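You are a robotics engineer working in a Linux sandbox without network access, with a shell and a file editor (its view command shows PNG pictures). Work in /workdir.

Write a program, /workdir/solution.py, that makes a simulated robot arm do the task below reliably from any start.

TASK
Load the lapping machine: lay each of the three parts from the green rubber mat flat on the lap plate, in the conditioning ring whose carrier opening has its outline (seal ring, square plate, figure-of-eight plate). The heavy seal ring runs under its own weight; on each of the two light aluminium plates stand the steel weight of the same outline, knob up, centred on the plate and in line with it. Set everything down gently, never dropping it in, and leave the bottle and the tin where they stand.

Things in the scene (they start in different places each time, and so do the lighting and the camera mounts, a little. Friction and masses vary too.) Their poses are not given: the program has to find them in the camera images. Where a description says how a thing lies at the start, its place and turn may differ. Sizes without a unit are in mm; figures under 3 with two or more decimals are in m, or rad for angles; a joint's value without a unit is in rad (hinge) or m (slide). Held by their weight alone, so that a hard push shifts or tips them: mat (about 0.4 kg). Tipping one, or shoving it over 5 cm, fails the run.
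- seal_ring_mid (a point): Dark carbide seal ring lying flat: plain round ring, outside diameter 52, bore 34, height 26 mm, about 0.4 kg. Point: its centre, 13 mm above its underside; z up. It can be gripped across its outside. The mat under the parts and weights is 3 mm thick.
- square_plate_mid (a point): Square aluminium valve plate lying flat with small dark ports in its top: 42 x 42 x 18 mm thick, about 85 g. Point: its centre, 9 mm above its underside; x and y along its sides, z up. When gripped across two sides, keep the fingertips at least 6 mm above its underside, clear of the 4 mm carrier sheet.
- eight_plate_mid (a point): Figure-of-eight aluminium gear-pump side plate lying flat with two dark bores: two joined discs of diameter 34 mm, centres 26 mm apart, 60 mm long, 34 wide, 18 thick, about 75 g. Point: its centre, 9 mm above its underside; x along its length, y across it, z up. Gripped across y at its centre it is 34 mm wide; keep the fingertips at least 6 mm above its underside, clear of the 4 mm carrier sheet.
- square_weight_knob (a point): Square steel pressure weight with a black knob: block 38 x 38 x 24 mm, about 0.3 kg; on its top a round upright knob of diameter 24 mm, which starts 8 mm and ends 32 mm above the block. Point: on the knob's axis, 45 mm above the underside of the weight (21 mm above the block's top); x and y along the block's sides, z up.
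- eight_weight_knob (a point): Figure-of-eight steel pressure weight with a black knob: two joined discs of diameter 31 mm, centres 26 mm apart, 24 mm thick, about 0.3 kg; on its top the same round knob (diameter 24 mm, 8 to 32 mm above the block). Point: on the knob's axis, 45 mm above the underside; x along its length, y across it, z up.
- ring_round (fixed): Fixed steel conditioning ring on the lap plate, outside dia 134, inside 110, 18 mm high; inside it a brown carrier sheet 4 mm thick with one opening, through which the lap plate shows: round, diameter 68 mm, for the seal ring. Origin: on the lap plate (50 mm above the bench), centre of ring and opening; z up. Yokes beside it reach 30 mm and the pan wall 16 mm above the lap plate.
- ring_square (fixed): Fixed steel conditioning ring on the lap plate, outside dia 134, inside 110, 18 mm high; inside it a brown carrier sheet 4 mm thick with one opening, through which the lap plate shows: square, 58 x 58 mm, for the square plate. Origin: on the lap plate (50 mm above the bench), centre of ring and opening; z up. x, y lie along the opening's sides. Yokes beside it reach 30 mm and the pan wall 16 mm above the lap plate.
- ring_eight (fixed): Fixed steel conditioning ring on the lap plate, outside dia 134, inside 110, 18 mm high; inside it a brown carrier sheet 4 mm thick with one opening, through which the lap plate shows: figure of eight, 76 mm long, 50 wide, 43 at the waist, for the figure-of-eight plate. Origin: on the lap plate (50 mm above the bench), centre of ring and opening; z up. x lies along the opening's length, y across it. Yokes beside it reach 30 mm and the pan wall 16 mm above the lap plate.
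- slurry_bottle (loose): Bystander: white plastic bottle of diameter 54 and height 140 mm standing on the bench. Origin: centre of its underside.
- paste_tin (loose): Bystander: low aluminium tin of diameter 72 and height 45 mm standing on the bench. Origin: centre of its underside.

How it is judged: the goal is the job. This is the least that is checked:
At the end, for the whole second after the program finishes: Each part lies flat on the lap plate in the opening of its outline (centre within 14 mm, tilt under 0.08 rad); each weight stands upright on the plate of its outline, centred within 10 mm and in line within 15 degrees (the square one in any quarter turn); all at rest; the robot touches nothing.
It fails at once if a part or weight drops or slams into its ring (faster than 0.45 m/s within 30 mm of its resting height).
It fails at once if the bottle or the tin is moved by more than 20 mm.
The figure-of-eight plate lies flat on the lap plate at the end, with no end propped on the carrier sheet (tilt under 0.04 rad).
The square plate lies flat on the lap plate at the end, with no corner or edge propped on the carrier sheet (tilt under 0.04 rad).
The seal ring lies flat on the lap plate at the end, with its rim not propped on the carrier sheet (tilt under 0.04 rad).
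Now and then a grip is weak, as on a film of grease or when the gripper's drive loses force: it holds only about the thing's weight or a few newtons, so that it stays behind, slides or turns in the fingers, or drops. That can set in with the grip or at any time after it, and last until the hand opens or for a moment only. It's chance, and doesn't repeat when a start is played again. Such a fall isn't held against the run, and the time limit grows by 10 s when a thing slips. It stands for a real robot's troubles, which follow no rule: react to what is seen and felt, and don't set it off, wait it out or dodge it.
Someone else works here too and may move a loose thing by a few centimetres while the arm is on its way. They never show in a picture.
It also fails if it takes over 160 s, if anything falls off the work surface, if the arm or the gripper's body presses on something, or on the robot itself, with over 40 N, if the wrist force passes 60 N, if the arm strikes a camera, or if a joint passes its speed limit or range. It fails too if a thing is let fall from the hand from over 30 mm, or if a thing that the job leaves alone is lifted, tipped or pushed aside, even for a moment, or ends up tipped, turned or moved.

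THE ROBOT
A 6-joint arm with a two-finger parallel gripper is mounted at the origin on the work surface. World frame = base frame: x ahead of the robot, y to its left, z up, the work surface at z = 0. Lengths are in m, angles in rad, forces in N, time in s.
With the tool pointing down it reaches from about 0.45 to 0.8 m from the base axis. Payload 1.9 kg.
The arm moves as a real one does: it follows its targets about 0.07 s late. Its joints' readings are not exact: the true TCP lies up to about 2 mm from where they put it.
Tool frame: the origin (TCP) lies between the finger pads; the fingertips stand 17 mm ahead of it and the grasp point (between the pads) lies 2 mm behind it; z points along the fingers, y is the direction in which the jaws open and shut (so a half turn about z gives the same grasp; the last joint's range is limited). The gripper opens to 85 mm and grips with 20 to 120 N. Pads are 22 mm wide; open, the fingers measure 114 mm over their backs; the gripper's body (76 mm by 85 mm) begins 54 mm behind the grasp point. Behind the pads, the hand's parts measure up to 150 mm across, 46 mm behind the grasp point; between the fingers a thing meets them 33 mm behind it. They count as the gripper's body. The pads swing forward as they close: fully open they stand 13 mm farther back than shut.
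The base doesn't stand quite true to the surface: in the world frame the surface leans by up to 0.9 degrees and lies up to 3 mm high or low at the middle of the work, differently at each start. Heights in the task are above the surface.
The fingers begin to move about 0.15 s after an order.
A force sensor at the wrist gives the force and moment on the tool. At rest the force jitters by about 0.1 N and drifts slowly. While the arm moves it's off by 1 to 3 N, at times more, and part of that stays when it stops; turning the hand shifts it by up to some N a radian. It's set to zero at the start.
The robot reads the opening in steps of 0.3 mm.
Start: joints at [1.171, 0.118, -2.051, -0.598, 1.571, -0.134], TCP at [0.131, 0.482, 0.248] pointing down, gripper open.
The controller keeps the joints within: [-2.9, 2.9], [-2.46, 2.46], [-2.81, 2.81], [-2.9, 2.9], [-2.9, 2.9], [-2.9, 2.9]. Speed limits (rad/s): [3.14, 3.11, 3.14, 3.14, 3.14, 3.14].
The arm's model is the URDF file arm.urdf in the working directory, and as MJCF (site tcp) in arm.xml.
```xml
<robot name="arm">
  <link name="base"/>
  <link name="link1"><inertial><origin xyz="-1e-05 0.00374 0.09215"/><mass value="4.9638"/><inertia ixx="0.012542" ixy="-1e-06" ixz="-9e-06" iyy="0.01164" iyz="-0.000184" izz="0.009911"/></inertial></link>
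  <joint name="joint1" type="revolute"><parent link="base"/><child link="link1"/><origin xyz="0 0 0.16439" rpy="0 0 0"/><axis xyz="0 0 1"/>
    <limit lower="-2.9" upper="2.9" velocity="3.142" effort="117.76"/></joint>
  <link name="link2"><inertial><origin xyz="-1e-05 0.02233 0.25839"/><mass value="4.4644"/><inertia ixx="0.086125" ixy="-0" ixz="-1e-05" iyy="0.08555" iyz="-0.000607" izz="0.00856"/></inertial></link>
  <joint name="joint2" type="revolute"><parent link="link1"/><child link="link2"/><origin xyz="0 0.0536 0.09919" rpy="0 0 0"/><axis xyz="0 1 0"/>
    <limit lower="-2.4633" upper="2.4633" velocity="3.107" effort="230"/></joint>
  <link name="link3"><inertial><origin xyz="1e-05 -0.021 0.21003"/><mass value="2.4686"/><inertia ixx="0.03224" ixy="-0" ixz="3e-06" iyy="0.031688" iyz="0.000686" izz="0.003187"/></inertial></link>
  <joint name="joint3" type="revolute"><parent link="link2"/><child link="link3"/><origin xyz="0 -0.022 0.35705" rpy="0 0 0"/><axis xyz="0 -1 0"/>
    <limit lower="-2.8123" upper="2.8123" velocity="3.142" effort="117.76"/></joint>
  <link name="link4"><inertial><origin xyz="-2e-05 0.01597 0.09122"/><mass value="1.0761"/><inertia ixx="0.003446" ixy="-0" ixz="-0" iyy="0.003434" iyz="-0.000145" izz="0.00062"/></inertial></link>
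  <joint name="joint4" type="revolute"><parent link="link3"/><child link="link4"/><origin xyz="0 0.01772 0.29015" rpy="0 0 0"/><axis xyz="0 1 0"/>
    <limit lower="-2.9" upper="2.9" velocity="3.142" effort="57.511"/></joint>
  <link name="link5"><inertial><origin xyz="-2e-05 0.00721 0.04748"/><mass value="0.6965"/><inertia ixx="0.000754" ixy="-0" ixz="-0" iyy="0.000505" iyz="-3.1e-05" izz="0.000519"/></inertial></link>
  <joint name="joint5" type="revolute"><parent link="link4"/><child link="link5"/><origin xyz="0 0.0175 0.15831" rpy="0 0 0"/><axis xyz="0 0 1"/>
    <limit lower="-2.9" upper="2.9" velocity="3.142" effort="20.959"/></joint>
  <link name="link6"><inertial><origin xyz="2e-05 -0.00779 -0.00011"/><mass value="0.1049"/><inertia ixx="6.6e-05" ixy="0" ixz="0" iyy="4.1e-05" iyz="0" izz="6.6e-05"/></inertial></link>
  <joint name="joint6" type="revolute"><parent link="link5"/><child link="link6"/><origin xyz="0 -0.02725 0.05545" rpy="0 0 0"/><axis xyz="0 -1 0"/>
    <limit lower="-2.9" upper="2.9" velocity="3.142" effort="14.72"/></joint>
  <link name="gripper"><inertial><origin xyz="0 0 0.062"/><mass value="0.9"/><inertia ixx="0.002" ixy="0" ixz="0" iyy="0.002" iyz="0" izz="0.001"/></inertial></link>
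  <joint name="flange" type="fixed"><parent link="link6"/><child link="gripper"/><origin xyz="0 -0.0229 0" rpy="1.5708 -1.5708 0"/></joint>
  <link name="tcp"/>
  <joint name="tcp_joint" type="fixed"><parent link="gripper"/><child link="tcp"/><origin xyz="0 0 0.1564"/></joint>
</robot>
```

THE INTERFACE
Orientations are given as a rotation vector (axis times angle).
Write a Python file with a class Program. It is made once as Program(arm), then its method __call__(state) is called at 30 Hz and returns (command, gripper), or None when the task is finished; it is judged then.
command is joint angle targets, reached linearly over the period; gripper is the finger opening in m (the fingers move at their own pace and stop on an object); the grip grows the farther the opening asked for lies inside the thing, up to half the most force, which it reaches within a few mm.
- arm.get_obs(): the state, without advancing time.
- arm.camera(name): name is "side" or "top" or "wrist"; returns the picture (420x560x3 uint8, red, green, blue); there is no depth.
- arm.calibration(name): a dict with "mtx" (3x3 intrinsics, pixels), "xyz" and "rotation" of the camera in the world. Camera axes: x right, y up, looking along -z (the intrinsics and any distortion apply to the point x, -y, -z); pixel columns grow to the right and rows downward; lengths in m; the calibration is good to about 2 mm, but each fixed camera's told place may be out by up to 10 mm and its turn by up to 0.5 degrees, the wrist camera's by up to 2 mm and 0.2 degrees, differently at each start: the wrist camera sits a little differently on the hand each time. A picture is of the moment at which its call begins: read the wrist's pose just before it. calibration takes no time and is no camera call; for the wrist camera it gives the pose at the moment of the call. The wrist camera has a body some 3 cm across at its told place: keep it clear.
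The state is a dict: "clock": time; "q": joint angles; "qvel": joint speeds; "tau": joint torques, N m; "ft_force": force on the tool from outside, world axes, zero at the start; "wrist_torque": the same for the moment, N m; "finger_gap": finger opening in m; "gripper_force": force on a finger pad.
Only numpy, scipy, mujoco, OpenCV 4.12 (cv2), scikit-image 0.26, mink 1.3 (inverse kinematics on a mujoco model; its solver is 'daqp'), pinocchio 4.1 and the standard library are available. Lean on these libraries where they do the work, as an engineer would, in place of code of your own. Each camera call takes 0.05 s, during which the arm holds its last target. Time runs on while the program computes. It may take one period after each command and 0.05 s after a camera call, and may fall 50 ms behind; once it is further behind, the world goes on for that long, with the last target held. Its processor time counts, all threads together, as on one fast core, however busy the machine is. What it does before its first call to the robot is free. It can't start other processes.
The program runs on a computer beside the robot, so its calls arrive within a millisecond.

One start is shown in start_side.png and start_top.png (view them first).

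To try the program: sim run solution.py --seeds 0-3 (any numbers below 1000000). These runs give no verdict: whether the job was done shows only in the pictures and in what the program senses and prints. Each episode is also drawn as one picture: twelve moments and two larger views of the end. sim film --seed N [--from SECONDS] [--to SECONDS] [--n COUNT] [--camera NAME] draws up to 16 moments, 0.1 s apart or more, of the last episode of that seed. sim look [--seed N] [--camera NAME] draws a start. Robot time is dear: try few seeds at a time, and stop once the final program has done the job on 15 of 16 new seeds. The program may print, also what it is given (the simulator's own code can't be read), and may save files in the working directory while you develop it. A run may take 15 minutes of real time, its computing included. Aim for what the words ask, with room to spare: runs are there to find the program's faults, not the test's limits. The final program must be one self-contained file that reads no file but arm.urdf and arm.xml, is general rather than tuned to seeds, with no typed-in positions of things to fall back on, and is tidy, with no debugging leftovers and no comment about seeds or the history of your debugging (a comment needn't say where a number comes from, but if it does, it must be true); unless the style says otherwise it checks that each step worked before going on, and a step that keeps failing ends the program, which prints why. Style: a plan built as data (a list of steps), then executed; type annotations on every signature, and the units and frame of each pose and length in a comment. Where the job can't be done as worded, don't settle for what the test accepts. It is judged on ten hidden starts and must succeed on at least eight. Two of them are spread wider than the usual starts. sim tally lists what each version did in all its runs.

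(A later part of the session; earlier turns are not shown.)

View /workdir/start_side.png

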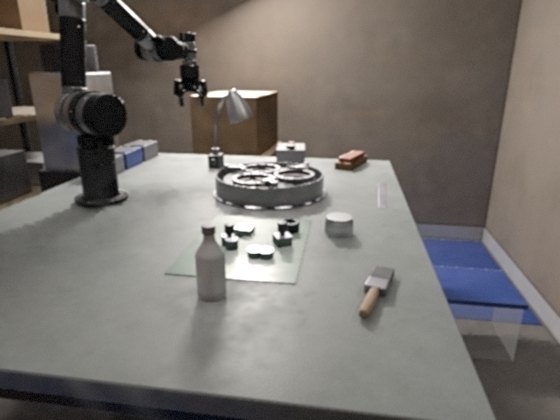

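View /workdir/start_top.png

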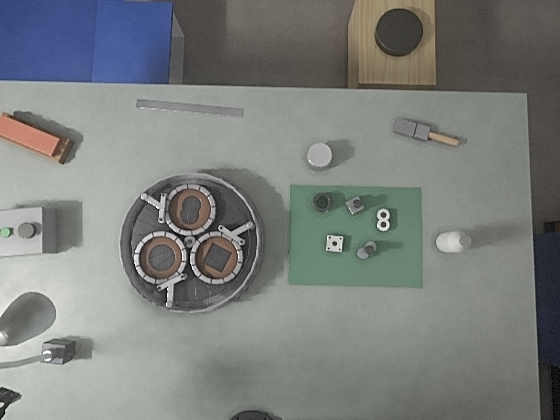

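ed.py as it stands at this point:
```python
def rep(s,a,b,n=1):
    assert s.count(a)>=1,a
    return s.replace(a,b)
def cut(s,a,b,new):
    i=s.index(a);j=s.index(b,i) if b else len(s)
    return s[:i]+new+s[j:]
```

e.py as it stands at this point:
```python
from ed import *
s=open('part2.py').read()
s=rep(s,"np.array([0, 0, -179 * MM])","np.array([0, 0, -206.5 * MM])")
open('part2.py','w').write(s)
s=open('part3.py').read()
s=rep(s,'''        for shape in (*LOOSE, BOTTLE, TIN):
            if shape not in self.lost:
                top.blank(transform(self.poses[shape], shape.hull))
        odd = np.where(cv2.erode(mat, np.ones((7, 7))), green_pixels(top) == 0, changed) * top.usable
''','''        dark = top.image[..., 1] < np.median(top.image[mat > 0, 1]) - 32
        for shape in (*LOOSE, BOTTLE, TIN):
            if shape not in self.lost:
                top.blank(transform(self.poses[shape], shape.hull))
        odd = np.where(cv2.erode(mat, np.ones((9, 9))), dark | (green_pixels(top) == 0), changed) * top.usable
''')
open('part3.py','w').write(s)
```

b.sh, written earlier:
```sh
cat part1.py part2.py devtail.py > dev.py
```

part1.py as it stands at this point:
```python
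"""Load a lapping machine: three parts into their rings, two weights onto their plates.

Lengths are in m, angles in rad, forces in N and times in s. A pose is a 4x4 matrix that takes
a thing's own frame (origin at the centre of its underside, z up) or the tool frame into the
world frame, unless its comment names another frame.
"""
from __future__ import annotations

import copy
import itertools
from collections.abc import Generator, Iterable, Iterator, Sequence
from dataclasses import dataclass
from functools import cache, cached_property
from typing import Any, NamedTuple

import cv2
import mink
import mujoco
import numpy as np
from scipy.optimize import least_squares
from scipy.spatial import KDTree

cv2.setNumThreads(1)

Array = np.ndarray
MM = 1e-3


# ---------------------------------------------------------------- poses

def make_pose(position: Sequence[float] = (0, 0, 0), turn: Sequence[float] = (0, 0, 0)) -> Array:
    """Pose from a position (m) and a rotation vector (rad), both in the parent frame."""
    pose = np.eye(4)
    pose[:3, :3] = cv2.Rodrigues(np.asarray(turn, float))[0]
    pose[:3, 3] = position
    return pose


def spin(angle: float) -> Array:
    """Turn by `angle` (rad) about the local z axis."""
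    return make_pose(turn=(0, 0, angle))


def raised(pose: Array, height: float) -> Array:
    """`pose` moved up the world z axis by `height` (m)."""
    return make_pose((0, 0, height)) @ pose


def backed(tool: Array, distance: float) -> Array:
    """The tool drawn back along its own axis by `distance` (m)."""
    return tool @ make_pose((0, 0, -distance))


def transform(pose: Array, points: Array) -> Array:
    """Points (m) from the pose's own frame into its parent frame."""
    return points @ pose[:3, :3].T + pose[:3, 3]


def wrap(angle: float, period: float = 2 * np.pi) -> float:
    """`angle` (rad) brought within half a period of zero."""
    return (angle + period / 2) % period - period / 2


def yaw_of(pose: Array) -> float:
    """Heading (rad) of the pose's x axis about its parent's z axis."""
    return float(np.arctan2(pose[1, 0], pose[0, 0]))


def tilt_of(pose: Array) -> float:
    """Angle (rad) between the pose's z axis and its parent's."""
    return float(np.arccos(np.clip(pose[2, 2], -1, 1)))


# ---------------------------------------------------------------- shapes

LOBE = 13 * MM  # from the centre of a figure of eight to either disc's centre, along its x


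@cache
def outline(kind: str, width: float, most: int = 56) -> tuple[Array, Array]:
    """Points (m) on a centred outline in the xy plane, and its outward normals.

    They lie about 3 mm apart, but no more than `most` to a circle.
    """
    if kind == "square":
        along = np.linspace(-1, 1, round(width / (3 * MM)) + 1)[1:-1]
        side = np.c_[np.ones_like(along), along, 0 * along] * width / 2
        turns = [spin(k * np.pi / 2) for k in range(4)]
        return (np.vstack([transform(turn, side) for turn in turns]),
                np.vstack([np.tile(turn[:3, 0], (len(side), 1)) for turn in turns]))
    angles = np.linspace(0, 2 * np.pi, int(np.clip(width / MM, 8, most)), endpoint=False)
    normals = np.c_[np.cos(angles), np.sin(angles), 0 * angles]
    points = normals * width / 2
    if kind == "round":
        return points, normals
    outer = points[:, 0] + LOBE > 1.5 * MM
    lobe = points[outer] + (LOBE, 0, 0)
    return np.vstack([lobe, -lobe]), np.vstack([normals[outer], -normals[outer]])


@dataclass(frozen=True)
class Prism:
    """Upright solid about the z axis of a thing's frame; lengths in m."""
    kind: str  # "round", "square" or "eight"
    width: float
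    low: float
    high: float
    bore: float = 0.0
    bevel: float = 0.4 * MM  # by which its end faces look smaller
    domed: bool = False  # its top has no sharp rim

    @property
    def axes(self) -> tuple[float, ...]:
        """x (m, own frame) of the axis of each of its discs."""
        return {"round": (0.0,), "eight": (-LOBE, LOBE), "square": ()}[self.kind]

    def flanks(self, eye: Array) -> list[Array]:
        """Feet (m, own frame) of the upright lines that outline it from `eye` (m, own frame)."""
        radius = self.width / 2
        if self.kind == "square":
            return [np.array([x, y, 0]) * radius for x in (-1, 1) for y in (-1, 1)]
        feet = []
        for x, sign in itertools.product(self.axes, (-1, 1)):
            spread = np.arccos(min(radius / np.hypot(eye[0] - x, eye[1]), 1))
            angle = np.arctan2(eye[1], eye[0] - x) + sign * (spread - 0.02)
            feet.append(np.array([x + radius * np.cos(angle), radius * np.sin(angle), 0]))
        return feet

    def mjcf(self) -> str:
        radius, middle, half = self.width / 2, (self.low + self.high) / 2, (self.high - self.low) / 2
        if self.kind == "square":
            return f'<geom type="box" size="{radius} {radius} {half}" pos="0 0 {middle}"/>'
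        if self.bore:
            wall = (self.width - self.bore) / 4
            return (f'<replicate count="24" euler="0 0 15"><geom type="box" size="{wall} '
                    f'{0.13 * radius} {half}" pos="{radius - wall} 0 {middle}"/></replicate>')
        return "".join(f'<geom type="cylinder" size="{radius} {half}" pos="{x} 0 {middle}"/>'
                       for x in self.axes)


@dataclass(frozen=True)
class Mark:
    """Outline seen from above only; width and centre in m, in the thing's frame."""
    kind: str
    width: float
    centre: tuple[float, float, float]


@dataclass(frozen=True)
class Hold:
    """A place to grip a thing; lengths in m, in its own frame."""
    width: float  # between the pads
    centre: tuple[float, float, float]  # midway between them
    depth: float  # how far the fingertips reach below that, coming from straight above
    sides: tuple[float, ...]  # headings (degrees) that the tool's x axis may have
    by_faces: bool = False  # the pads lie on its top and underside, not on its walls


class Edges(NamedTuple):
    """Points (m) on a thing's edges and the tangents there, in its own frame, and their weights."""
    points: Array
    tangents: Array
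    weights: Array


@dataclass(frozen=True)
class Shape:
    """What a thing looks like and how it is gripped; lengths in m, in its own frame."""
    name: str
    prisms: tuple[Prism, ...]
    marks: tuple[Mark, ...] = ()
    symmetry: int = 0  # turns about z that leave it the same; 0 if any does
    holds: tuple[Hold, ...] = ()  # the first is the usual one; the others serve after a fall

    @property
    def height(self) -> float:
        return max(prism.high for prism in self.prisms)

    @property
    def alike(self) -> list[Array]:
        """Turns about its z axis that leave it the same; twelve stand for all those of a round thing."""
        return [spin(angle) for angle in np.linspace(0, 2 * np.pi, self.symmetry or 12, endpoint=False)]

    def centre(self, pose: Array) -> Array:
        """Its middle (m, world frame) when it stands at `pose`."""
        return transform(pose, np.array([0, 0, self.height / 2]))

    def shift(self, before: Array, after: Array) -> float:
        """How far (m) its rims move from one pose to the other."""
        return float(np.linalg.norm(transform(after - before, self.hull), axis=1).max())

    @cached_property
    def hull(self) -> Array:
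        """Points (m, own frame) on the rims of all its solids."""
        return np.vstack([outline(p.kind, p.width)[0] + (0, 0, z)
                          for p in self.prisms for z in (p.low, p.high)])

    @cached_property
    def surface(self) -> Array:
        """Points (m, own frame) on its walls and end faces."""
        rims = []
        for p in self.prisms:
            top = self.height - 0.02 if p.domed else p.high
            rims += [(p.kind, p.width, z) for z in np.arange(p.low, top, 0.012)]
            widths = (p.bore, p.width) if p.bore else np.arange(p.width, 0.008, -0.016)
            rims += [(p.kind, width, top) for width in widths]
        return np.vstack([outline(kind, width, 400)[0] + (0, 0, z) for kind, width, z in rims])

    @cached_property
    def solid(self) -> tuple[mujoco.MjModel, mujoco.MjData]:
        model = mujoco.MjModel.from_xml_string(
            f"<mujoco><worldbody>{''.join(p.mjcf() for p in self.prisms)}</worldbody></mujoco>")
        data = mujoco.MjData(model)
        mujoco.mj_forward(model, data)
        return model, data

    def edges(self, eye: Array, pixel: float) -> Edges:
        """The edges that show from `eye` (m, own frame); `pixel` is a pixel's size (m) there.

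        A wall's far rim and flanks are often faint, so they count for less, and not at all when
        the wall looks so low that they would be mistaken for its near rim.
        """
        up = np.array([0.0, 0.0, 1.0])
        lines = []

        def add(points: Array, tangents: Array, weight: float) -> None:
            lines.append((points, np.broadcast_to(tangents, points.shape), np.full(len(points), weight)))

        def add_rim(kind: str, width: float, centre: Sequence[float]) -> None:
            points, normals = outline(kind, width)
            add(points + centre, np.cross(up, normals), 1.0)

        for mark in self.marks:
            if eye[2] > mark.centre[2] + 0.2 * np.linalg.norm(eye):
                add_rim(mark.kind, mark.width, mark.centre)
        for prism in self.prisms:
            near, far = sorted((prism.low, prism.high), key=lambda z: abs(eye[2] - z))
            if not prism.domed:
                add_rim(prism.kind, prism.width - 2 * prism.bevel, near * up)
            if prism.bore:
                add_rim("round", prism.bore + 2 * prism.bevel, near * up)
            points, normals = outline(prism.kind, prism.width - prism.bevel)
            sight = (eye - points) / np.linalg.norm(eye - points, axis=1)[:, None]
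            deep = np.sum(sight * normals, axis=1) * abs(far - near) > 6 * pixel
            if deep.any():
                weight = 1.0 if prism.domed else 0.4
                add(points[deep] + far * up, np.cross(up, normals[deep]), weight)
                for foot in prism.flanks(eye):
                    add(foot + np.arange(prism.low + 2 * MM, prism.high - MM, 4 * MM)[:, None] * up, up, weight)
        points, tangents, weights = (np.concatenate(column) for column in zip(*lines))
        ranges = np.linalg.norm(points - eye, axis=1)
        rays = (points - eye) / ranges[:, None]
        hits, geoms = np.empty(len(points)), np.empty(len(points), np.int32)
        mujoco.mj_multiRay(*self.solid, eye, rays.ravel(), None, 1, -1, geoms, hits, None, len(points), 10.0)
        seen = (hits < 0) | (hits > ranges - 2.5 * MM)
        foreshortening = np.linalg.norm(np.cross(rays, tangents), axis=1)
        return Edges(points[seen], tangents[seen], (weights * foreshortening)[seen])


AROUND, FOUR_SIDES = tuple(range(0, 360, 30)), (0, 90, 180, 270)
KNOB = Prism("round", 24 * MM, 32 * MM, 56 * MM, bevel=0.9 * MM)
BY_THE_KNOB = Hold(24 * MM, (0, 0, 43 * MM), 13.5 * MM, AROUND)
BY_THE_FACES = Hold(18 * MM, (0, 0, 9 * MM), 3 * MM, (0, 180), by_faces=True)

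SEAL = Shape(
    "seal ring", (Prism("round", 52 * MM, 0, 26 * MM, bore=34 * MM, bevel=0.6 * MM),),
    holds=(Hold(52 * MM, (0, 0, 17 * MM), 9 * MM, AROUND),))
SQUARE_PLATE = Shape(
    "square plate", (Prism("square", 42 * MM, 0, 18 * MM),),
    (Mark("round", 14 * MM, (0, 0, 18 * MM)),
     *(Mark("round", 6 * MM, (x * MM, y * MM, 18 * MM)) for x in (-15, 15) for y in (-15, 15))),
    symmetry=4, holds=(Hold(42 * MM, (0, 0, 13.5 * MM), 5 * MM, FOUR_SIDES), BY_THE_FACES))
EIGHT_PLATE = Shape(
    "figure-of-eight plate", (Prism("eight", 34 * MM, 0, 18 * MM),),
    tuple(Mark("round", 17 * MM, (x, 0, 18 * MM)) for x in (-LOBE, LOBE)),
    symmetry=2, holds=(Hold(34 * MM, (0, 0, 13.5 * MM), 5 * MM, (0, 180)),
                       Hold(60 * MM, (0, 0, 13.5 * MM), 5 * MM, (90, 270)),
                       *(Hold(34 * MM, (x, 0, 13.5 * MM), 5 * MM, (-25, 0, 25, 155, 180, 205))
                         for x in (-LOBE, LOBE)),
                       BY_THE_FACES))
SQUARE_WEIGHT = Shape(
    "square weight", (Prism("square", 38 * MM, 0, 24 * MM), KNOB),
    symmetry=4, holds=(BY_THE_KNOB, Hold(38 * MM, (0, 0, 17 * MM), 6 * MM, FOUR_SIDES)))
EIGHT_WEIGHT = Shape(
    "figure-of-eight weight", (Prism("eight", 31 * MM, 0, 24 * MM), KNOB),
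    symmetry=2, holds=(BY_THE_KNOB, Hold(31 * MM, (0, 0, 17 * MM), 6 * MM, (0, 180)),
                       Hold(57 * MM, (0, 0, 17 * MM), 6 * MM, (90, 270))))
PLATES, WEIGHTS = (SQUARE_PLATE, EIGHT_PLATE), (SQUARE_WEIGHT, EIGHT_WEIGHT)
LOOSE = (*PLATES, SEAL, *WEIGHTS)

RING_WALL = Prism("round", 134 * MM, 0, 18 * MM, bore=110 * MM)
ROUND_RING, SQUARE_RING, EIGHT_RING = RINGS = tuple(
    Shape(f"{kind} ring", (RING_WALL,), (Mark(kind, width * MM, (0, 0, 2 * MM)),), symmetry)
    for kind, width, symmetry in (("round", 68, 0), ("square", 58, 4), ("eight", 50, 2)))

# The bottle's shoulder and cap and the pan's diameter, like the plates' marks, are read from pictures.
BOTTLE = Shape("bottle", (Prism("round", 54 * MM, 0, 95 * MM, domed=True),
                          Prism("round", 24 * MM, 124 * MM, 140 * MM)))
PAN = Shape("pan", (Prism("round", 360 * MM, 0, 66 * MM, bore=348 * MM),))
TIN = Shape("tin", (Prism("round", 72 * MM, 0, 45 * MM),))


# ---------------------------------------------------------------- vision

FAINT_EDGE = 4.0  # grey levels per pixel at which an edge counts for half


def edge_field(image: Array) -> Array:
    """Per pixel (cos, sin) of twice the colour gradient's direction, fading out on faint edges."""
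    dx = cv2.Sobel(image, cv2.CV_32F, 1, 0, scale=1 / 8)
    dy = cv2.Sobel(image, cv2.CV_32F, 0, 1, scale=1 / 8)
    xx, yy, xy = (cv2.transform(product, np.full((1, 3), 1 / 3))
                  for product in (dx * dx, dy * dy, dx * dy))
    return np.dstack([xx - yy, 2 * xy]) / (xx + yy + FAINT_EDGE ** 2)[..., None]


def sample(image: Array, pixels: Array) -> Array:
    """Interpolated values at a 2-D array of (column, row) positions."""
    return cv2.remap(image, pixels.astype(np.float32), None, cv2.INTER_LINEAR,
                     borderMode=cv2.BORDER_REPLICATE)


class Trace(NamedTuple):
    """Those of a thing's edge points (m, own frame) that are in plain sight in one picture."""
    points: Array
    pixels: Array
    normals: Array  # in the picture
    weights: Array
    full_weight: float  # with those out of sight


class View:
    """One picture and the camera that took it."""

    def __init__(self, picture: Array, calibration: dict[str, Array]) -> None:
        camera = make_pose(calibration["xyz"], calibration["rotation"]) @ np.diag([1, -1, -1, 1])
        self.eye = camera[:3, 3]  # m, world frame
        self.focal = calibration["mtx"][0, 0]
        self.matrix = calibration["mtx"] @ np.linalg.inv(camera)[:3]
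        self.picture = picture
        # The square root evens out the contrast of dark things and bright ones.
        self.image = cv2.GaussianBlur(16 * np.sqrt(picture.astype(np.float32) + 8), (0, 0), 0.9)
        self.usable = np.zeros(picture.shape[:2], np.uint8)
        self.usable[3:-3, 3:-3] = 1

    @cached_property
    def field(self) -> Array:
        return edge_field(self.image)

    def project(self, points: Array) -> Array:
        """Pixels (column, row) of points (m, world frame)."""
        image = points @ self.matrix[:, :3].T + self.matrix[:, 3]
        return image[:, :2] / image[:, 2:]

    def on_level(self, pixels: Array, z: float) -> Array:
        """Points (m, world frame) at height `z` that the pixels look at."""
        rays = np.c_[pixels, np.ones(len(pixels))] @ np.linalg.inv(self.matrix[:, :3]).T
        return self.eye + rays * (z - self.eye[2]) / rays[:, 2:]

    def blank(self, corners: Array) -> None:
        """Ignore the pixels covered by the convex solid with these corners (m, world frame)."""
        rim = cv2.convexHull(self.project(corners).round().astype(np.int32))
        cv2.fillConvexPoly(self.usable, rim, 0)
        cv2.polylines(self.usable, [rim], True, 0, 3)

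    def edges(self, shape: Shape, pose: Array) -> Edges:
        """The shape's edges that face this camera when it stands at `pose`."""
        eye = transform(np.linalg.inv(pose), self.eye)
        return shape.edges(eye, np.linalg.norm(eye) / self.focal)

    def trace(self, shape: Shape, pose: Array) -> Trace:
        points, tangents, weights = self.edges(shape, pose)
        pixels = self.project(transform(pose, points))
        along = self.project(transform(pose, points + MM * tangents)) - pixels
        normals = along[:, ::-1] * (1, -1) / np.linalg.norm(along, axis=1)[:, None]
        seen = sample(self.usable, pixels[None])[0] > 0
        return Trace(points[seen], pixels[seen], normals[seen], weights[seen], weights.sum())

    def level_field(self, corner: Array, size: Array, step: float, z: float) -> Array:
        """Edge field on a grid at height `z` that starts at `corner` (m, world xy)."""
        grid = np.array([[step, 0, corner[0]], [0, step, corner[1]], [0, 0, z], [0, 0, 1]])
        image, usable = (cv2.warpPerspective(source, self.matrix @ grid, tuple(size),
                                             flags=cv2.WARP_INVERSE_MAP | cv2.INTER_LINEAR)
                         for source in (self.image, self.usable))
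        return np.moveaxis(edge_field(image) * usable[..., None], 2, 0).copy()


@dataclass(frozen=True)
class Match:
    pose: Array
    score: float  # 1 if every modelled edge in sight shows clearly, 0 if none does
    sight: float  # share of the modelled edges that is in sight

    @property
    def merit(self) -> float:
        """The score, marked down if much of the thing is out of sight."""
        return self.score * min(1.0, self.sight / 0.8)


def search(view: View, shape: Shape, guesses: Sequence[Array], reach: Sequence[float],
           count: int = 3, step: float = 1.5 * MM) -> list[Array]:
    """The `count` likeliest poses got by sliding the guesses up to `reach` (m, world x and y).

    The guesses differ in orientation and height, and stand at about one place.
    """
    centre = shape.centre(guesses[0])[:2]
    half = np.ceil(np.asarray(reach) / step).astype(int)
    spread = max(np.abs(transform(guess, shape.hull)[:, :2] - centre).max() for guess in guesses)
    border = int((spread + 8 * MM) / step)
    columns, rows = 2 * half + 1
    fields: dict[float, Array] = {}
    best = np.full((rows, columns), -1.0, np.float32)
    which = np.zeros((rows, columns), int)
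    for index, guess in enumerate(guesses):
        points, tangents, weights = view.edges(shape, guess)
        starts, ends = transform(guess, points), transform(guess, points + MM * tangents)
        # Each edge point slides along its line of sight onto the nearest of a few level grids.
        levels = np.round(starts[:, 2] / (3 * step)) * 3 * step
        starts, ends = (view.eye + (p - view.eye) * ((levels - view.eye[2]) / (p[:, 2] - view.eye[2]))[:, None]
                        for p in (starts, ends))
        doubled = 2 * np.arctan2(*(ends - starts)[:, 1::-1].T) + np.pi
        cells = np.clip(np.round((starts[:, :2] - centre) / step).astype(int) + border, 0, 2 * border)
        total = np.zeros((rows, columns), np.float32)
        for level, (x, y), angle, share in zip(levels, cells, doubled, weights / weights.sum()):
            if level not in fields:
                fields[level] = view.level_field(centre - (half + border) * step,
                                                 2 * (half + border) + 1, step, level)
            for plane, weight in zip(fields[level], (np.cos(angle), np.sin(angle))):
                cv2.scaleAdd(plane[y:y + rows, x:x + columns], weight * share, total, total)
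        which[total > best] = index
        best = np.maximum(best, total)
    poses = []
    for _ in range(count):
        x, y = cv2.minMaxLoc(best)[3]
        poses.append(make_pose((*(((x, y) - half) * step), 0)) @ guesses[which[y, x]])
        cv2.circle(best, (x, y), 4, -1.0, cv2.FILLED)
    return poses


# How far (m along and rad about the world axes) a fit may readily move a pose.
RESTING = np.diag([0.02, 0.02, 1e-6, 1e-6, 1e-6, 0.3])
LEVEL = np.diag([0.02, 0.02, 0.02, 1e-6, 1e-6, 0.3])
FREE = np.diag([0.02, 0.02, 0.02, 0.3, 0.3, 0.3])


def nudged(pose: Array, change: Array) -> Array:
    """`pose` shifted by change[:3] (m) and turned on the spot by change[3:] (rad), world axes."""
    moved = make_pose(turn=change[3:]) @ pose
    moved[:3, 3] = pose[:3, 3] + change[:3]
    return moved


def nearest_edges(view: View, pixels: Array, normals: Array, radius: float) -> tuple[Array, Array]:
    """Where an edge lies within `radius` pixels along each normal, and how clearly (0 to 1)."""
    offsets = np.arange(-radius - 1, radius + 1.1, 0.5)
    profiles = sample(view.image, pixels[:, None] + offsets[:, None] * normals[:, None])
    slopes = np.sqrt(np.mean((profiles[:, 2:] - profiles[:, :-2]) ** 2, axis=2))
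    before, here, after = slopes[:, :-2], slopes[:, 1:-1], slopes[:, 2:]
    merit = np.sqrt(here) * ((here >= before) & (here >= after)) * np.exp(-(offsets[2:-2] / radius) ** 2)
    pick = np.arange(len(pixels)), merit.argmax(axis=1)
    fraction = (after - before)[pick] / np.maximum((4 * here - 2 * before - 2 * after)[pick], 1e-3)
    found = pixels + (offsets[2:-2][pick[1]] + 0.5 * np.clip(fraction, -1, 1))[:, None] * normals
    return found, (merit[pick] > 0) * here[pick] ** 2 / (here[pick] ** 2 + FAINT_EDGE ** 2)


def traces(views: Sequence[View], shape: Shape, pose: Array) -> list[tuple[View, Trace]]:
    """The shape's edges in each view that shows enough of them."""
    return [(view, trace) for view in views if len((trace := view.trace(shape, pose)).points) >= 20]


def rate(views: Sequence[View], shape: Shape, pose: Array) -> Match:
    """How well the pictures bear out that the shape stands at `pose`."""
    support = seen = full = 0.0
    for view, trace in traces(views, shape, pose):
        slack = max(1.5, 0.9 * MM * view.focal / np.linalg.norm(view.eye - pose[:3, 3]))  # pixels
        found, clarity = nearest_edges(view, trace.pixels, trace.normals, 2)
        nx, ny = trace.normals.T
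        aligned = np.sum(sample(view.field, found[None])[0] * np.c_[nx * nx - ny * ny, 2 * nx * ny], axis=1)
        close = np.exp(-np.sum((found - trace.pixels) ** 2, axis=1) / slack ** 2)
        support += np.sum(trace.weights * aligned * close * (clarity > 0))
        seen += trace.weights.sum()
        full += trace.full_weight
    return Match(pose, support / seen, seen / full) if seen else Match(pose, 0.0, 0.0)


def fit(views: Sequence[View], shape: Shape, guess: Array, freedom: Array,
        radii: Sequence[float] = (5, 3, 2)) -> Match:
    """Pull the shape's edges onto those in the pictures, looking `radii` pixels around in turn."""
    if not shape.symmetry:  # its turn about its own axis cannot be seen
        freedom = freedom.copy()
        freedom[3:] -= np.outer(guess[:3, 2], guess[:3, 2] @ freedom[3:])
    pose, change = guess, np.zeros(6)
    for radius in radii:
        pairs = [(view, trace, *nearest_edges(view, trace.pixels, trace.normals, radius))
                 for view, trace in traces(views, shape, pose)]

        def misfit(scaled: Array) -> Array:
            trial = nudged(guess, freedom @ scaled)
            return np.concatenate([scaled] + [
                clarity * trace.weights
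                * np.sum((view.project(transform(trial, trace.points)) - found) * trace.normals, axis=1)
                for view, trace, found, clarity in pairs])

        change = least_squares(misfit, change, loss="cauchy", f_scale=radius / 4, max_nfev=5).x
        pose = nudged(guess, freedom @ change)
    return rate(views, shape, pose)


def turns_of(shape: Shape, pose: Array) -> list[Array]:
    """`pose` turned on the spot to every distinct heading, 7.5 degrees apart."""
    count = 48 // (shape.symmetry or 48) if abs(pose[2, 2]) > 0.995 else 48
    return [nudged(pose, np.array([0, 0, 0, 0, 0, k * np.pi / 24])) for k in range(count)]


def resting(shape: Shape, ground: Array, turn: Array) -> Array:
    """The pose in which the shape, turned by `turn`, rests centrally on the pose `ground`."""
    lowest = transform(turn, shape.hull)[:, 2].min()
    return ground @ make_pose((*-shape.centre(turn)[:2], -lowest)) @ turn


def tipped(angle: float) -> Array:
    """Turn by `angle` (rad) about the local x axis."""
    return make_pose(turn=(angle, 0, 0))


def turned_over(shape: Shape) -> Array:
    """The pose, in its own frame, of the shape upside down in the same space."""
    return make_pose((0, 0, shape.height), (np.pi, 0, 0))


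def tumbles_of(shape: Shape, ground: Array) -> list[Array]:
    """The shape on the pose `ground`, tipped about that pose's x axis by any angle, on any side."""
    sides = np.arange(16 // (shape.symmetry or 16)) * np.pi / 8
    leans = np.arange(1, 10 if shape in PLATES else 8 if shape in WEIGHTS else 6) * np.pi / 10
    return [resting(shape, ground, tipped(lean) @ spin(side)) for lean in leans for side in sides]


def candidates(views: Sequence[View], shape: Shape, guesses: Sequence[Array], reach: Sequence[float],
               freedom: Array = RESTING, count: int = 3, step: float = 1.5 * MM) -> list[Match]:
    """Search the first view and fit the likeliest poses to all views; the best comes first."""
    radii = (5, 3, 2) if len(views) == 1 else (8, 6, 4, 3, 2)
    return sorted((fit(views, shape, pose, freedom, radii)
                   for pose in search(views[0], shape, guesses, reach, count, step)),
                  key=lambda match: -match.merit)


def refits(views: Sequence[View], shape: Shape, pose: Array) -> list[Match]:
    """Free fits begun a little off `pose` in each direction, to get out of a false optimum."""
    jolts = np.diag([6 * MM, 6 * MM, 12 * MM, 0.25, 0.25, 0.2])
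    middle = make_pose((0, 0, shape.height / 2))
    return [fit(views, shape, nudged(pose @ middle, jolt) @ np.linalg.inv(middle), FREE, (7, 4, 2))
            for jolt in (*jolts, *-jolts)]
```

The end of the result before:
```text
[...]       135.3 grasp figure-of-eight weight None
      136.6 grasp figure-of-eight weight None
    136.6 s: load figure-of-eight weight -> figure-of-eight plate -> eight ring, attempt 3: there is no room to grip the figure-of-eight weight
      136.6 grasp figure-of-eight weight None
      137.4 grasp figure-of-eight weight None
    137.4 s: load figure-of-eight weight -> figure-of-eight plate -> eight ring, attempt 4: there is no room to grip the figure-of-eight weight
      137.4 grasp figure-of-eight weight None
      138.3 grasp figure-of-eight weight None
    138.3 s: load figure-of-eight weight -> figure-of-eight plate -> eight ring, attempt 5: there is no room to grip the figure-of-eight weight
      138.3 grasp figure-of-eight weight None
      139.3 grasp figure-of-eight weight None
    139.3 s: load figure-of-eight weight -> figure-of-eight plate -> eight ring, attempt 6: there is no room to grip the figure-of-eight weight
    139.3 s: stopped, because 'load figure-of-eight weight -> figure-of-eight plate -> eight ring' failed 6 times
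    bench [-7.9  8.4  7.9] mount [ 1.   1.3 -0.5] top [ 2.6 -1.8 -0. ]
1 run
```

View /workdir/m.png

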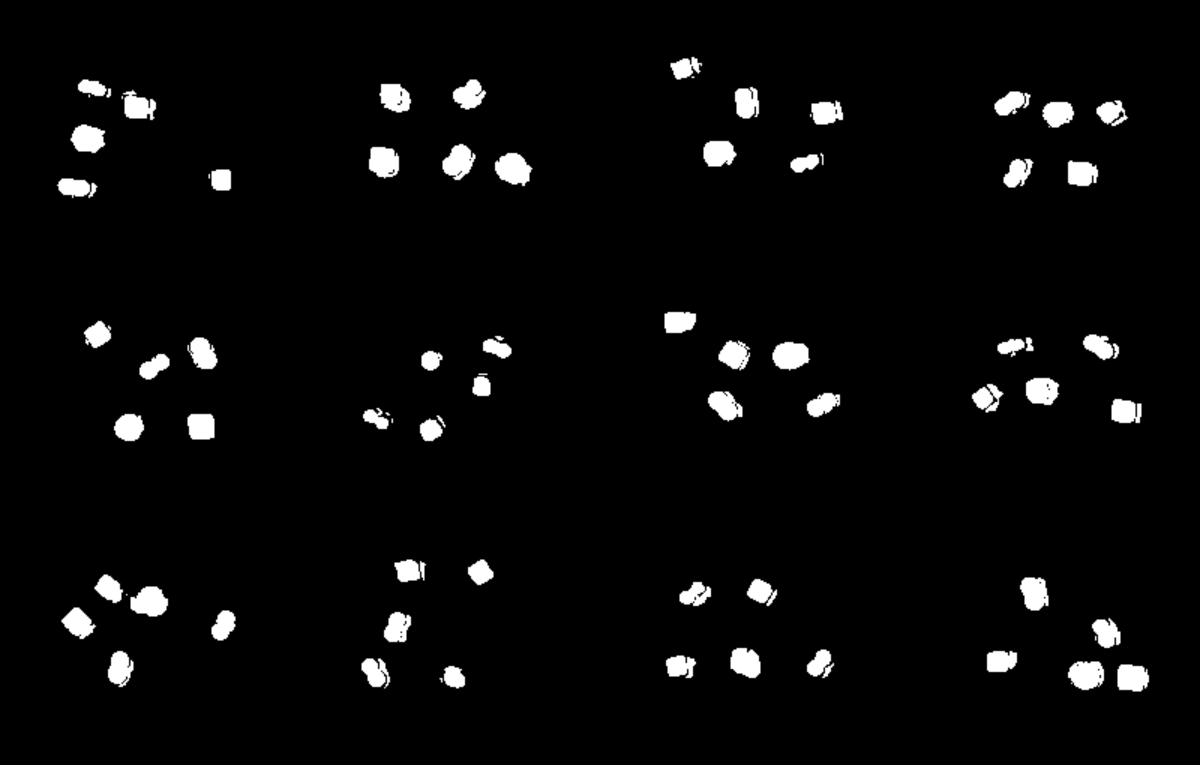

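```bash
cd /workdir; python3 -m pyflakes solution.py; awk 'length>120' solution.py; sim run solution.py --seeds 100-103 | tee f100.txt
```

```text
seed 100: ran (89.91 s, 4.01 s of it while the program computed)
  peaks (forces smoothed over 0.04 s; joint_speed as a share of its limit): {'wrist_N': 10.71, 'joint_speed': 0.69}
  printed:
     27.7 s: the seal ring is 1.3 mm and 0.0 degrees off its seat
     38.9 s: the square plate is 1.1 mm and 0.5 degrees off its seat
     50.5 s: the figure-of-eight plate is 1.4 mm and 0.2 degrees off its seat
     57.8 s: load square weight -> square plate -> square ring, attempt 1: the square weight slipped out of the fingers
     61.0 s: found the square weight, tilted by 0 degrees
     72.9 s: the square weight is 1.6 mm and 1.9 degrees off its seat
     86.3 s: the figure-of-eight weight is 1.2 mm and 0.1 degrees off its seat
     88.6 s: the machine is loaded
seed 101: ran (80.15 s, 3.2 s of it while the program computed)
  peaks (forces smoothed over 0.04 s; joint_speed as a share of its limit): {'wrist_N': 8.29, 'joint_speed': 0.66}
  printed:
     28.1 s: the seal ring is 1.0 mm and 0.0 degrees off its seat
     38.7 s: the square plate is 1.0 mm and 0.1 degrees off its seat
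     50.8 s: the figure-of-eight plate is 1.0 mm and 0.2 degrees off its seat
     64.2 s: the square weight is 1.2 mm and 0.4 degrees off its seat
     76.6 s: the figure-of-eight weight is 1.4 mm and 0.4 degrees off its seat
     78.8 s: the machine is loaded
seed 102: ran (77.76 s, 2.54 s of it while the program computed)
  peaks (forces smoothed over 0.04 s; joint_speed as a share of its limit): {'wrist_N': 8.09, 'joint_speed': 0.65}
  printed:
     27.5 s: the seal ring is 0.7 mm and 0.0 degrees off its seat
     38.6 s: the square plate is 1.4 mm and 0.4 degrees off its seat
     49.5 s: the figure-of-eight plate is 1.6 mm and 0.1 degrees off its seat
     62.3 s: the square weight is 1.0 mm and 0.7 degrees off its seat
     74.0 s: the figure-of-eight weight is 0.9 mm and 0.2 degrees off its seat
     76.4 s: the machine is loaded
seed 103: ran (92.52 s, 4.47 s of it while the program computed)
  peaks (forces smoothed over 0.04 s; joint_speed as a share of its limit): {'wrist_N': 11.03, 'joint_speed': 0.66}
  printed:
     27.7 s: the seal ring is 0.7 mm and 0.0 degrees off its seat
     39.1 s: the square plate is 1.4 mm and 0.2 degrees off its seat
     50.7 s: the figure-of-eight plate is 1.5 mm and 0.4 degrees off its seat
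     64.4 s: the square weight is 1.3 mm and 0.9 degrees off its seat
     76.5 s: the figure-of-eight weight is 1.2 mm and 1.2 degrees off its seat
     81.3 s: recheck seal ring -> round ring, attempt 1: the seal ring or a neighbour has moved
     91.2 s: the seal ring is 1.8 mm and 0.0 degrees off its seat
     91.2 s: the machine is loaded
seed 100 drawn, picture: /workdir/pics/film_48_100.png
seed 101 drawn, picture: /workdir/pics/film_48_101.png
seed 102 drawn, picture: /workdir/pics/film_48_102.png
seed 103 drawn, picture: /workdir/pics/film_48_103.png
4 run
```

```bash
cd /workdir; sim film --seed 103 --from 76 --to 91 --n 12 --camera wrist
```

```text
picture: /workdir/pics/part_3_103.png
```

View /workdir/pics/part_3_103.png

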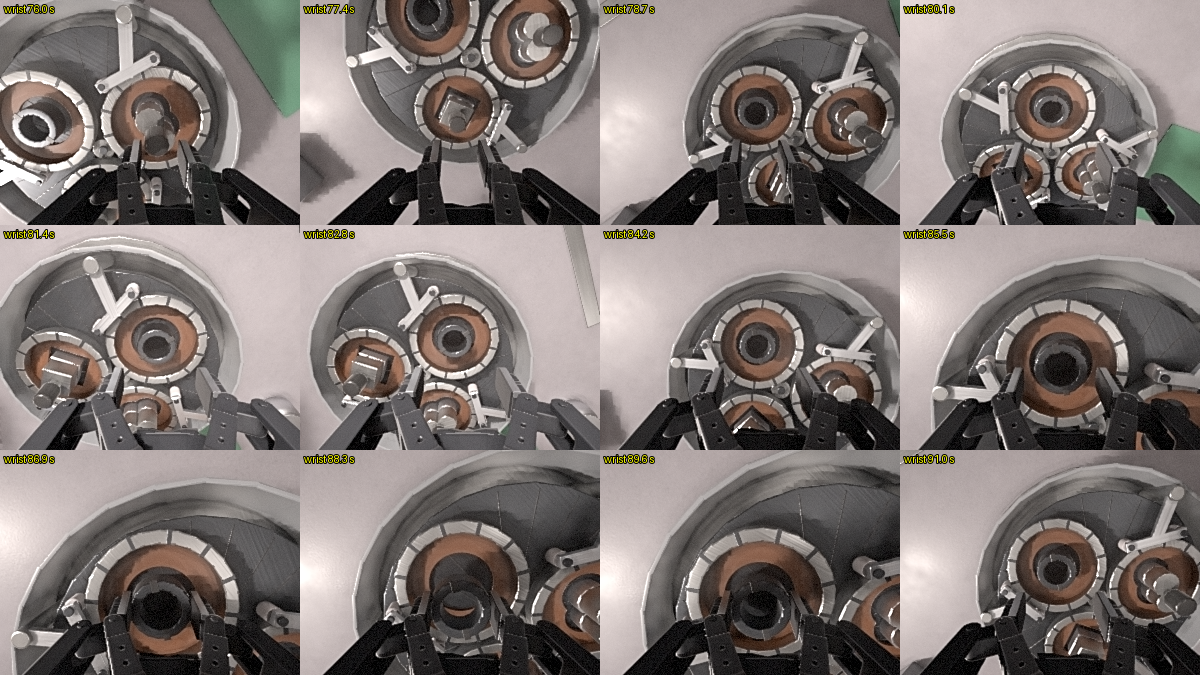

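```bash
cd /workdir; sim run dev.py --seeds 103 > o103.txt; grep -E "tag|seal|loaded" o103.txt; cat off.py; echo; grep -h "track.*seal ring" o2?.txt o3?.txt | awk '$1>27{print $1,$6,$7,$8,$9,$10,$11}' | column -c 200 | head -60
```

```text
    tag 469619
      note seal ring 0.58
       14.5 track v7 seal ring True s=0.56 vis=1.00 [ 0.7 -0.9] 
       17.6 grasp seal ring open 70 room 25.0 cost 0.0 w 52
       17.6 grasp seal ring open 70 room 25.0 cost 0.0 w 52
       19.3 track v9 seal ring True s=0.56 vis=1.00 [-0.4  0.2] 
       20.4 track v10 seal ring True s=0.48 vis=1.00 [ 0.1 -0.3] 
       21.9 grip v11 seal ring s=0.50 [-1.4 -0.3  2.2] -0.0
       22.3 held v12 seal ring False 0.0 s=0.54
       24.6 held v13 seal ring False 0.0 s=0.49
       27.8 track v14 seal ring True s=0.49 vis=1.00 [0.4 0.4] 
     27.8 s: the seal ring is 0.6 mm and 0.0 degrees off its seat
       39.0 track v21 seal ring True s=0.53 vis=1.00 [-0.6  0.9] 
       50.7 track v28 seal ring True s=0.50 vis=1.00 [-0.8 -0.6] 
       52.2 track v30 seal ring True s=0.53 vis=0.50 [-0.7 -0.2] 
       65.4 track v36 seal ring True s=0.57 vis=0.53 [ 0.1 -0.3] 
       66.8 track v38 seal ring True s=0.58 vis=1.00 [ 0.9 -0.4] 
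       77.4 track v44 seal ring True s=0.62 vis=1.00 [ 0.1 -0. ] 
       78.6 track v45 seal ring True s=0.62 vis=0.57 [-0.9 -0.2] 
       79.6 track v46 seal ring True s=0.55 vis=1.00 [ 0.7 -1.7] 
       79.6 grasp seal ring open 64 room 4.3 cost 0.0 w 52
       79.6 grasp seal ring open 64 room 4.3 cost 0.0 w 52
       81.9 track v48 seal ring True s=0.47 vis=1.00 [4.9 3.1] MOVED
     81.9 s: recheck seal ring -> round ring, attempt 1: the seal ring or a neighbour has moved
       82.9 track v49 seal ring True s=0.57 vis=1.00 [-0.2  0.9] 
       82.9 grasp seal ring open 64 room 4.1 cost 0.0 w 52
       82.9 grasp seal ring open 64 room 4.1 cost 0.0 w 52
       85.0 track v51 seal ring True s=0.61 vis=1.00 [ 0.  -0.2] 
       86.0 track v52 seal ring True s=0.46 vis=1.00 [ 0.2 -0.5] 
       87.5 grip v53 seal ring s=0.46 [ 2.3 -0.4 -3.3] 0.0
       87.9 held v54 seal ring False -0.0 s=0.42
       89.3 held v55 seal ring False -0.0 s=0.40
       92.0 track v56 seal ring True s=0.52 vis=1.00 [-1.2  1.8] 
     92.0 s: the seal ring is 2.1 mm and 0.0 degrees off its seat
     92.0 s: the machine is loaded
import sys,pickle
exec(open('part1.py').read()+open('part2.py').read()+open('part3.py').read())
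def debug(*a): pass
np.set_printoptions(precision=4,suppress=True,linewidth=200)
SH={s.name:s for s in (*LOOSE,*RINGS,PAN,BOTTLE,TIN)}
def load(tag):
    R=pickle.load(open(f'd/run_{tag}.pk','rb'));V=[]
    for p,c,u,t in R['views']:
        v=View(cv2.imdecode(p,1),c);v.usable=cv2.imdecode(u,0);v.t=t;V.append(v)
    return R,V
def draw(v,items,z=2):
    im=v.picture[...,::-1].copy();im[v.usable==0,0]=120
    im=cv2.resize(im,None,fx=z,fy=z,interpolation=cv2.INTER_CUBIC)
    for s,p in items:
        for x in v.trace(s,p)[1]: cv2.circle(im,tuple(np.round((x+.5)*z-.5).astype(int)),1,(0,0,255),-1)
    return im

bash: column: command not found
grep: o2?.txt: No such file or directory
```

```bash
cd /workdir; cat > t20.py <<'EOF'
exec(open('off.py').read())
R,V=load(469619);ring=R['poses']['round ring'];out=[]
for e in R['ev']:
    if e[0]=='track' and e[1]=='seal ring' and e[2]>=14:
        v=V[e[2]];loc=lambda p:((p-ring)[:2,3]*1e3).round(1)
        m=fit([v],SEAL,ring,RESTING);rm=fit([v],ROUND_RING,ring,RESTING)
        print(e[2],loc(e[3]),'from seat',loc(m.pose),round(m.score,2),round(m.sight,2),'ring seen at',loc(rm.pose),round(rm.score,2),round(rm.sight,2),'eye',(v.eye-ring[:3,3]).round(3))
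        if e[2] in(14,45,46,48,49,56):
            c=(v.project(SEAL.centre(e[3])[None])[0]*4).astype(int);im=cv2.copyMakeBorder(draw(v,[(SEAL,e[3]),(ROUND_RING,ring)],4),300,300,300,300,0);out.append(im[c[1]+30:c[1]+570,c[0]+30:c[0]+570])
cv2.imwrite('m.png',np.vstack([np.hstack(out[:3]),np.hstack(out[3:])]))
print(R['bench'])
EOF
python3 t20.py; grep bench o103.txt
```

View /workdir/m.png

```text
14 [0.4 0.4] from seat [0.4 0.4] 0.49 1.0 ring seen at [-0.5  0.5] 0.61 0.94 eye [ 0.074 -0.034  0.233]
21 [-0.2  1.3] from seat [-0.1  0.4] 0.51 1.0 ring seen at [-0.8 -0.2] 0.58 0.72 eye [-0.084  0.083  0.233]
28 [-1.   0.7] from seat [ 2.2 -0.8] 0.6 1.0 ring seen at [ 1.1 -0.6] 0.65 0.91 eye [-0.01  -0.117  0.234]
30 [-1.7  0.5] from seat [1.1 0.1] 0.57 0.48 ring seen at [-0.2 -0.6] 0.71 0.52 eye [-0.057  0.04   0.26 ]
36 [-1.6  0.2] from seat [1.2 0.1] 0.55 0.52 ring seen at [-0.2 -0.6] 0.77 0.54 eye [-0.06   0.007  0.28 ]
38 [-0.7 -0.1] from seat [ 2. -0.] 0.63 1.0 ring seen at [ 0.9 -0.3] 0.62 1.0 eye [-0.015 -0.147  0.259]
44 [-0.6 -0.2] from seat [1.9 0. ] 0.66 1.0 ring seen at [ 0.9 -0.3] 0.63 1.0 eye [-0.024 -0.158  0.274]
45 [-1.6 -0.4] from seat [1.3 0. ] 0.61 0.54 ring seen at [-0.2 -0.8] 0.76 0.55 eye [-0.058 -0.004  0.26 ]
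46 [-0.9 -2.2] from seat [0.7 1. ] 0.54 1.0 ring seen at [-0.4  0.5] 0.67 0.91 eye [ 0.073 -0.036  0.261]
48 [4. 1.] from seat [0.1 2.1] 0.53 1.0 ring seen at [-1.   1.1] 0.59 0.96 eye [0.049 0.105 0.216]
49 [3.8 1.8] from seat [0.3 1.8] 0.55 1.0 ring seen at [-1.1  0.8] 0.69 0.99 eye [0.037 0.08  0.261]
51 [3.8 1.6] from seat [0.6 1.5] 0.58 1.0 ring seen at [-0.8  0.4] 0.7 0.95 eye [0.048 0.01  0.244]
52 [4.  1.1] from seat [0.7 0.8] 0.47 1.0 ring seen at [-0.9  0.3] 0.59 0.85 eye [0.056 0.012 0.184]
56 [-1.2  1.8] from seat [-1.2  1.8] 0.52 1.0 ring seen at [-0.3  0.2] 0.63 0.96 eye [ 0.074 -0.035  0.237]
[ 0.0081  0.0042 -0.0055]
    bench [ 8.1  4.2 -5.5] mount [ 1.  -1.4 -0.3] top [ -2.3 -18.8   0. ]
```

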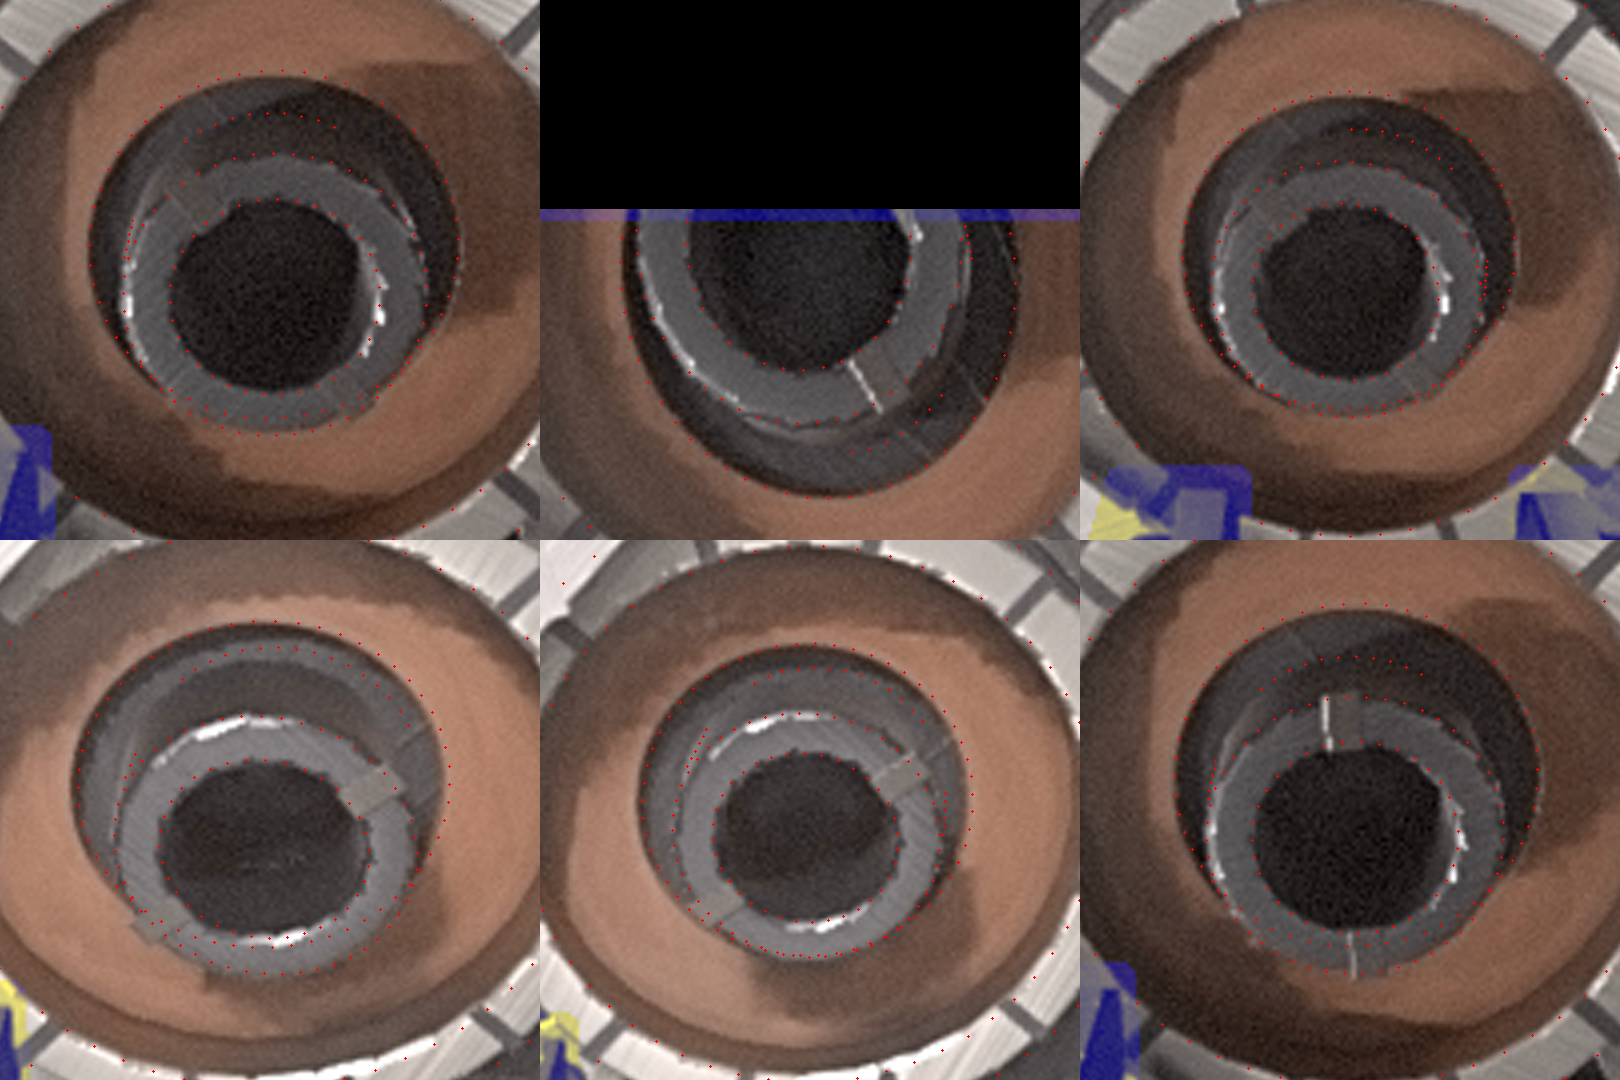

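```bash
cd /workdir; cat > t21.py <<'EOF'
exec(open('off.py').read())
R,V=load(469619);ring=R['poses']['round ring'];p=ring
for e in R['ev']:
    if e[0]=='track' and e[1]=='seal ring' and 14<=e[2]<53:
        m=fit([V[e[2]]],SEAL,p,RESTING);p=m.pose
        print(e[2],'old tilt',round(tilt_of(np.linalg.inv(ring)@e[3]),3),'new',round(tilt_of(np.linalg.inv(ring)@p),3),((p-ring)[:3,3]*1e3).round(1),round(m.score,2))
EOF
cat > e.py <<'EOF'
from ed import *
s=open('part1.py').read()
s=cut(s,"    if not shape.symmetry:  # its turn","    pose, change = guess",'''    if not shape.symmetry and abs(guess[2, 2]) > 0.995:  # an upright round thing shows no yaw
        freedom = np.diag([1, 1, 1, 1, 1, 0]) @ freedom
''')
open('part1.py','w').write(s)
EOF
python3 e.py; sh b.sh; python3 t21.py
```

```text
14 old tilt 0.0 new 0.0 [ 0.4  0.4 -0. ] 0.49
21 old tilt 0.032 new 0.0 [-0.   0.5 -0. ] 0.51
28 old tilt 0.096 new 0.0 [ 1.8  0.  -0. ] 0.55
30 old tilt 0.097 new 0.0 [ 1.1  0.1 -0. ] 0.57
36 old tilt 0.097 new 0.0 [ 1.2  0.1 -0. ] 0.57
38 old tilt 0.099 new 0.0 [ 2.  0. -0.] 0.63
44 old tilt 0.099 new 0.0 [ 2.1  0.  -0. ] 0.66
45 old tilt 0.1 new 0.0 [ 1.3 -0.  -0. ] 0.61
46 old tilt 0.161 new 0.0 [ 0.6  1.  -0. ] 0.54
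48 old tilt 0.151 new 0.0 [ 0.1  2.2 -0. ] 0.53
49 old tilt 0.157 new 0.0 [ 0.3  1.8 -0. ] 0.56
51 old tilt 0.157 new 0.0 [ 0.6  1.5 -0. ] 0.58
52 old tilt 0.158 new 0.0 [ 0.7  1.3 -0. ] 0.49
```

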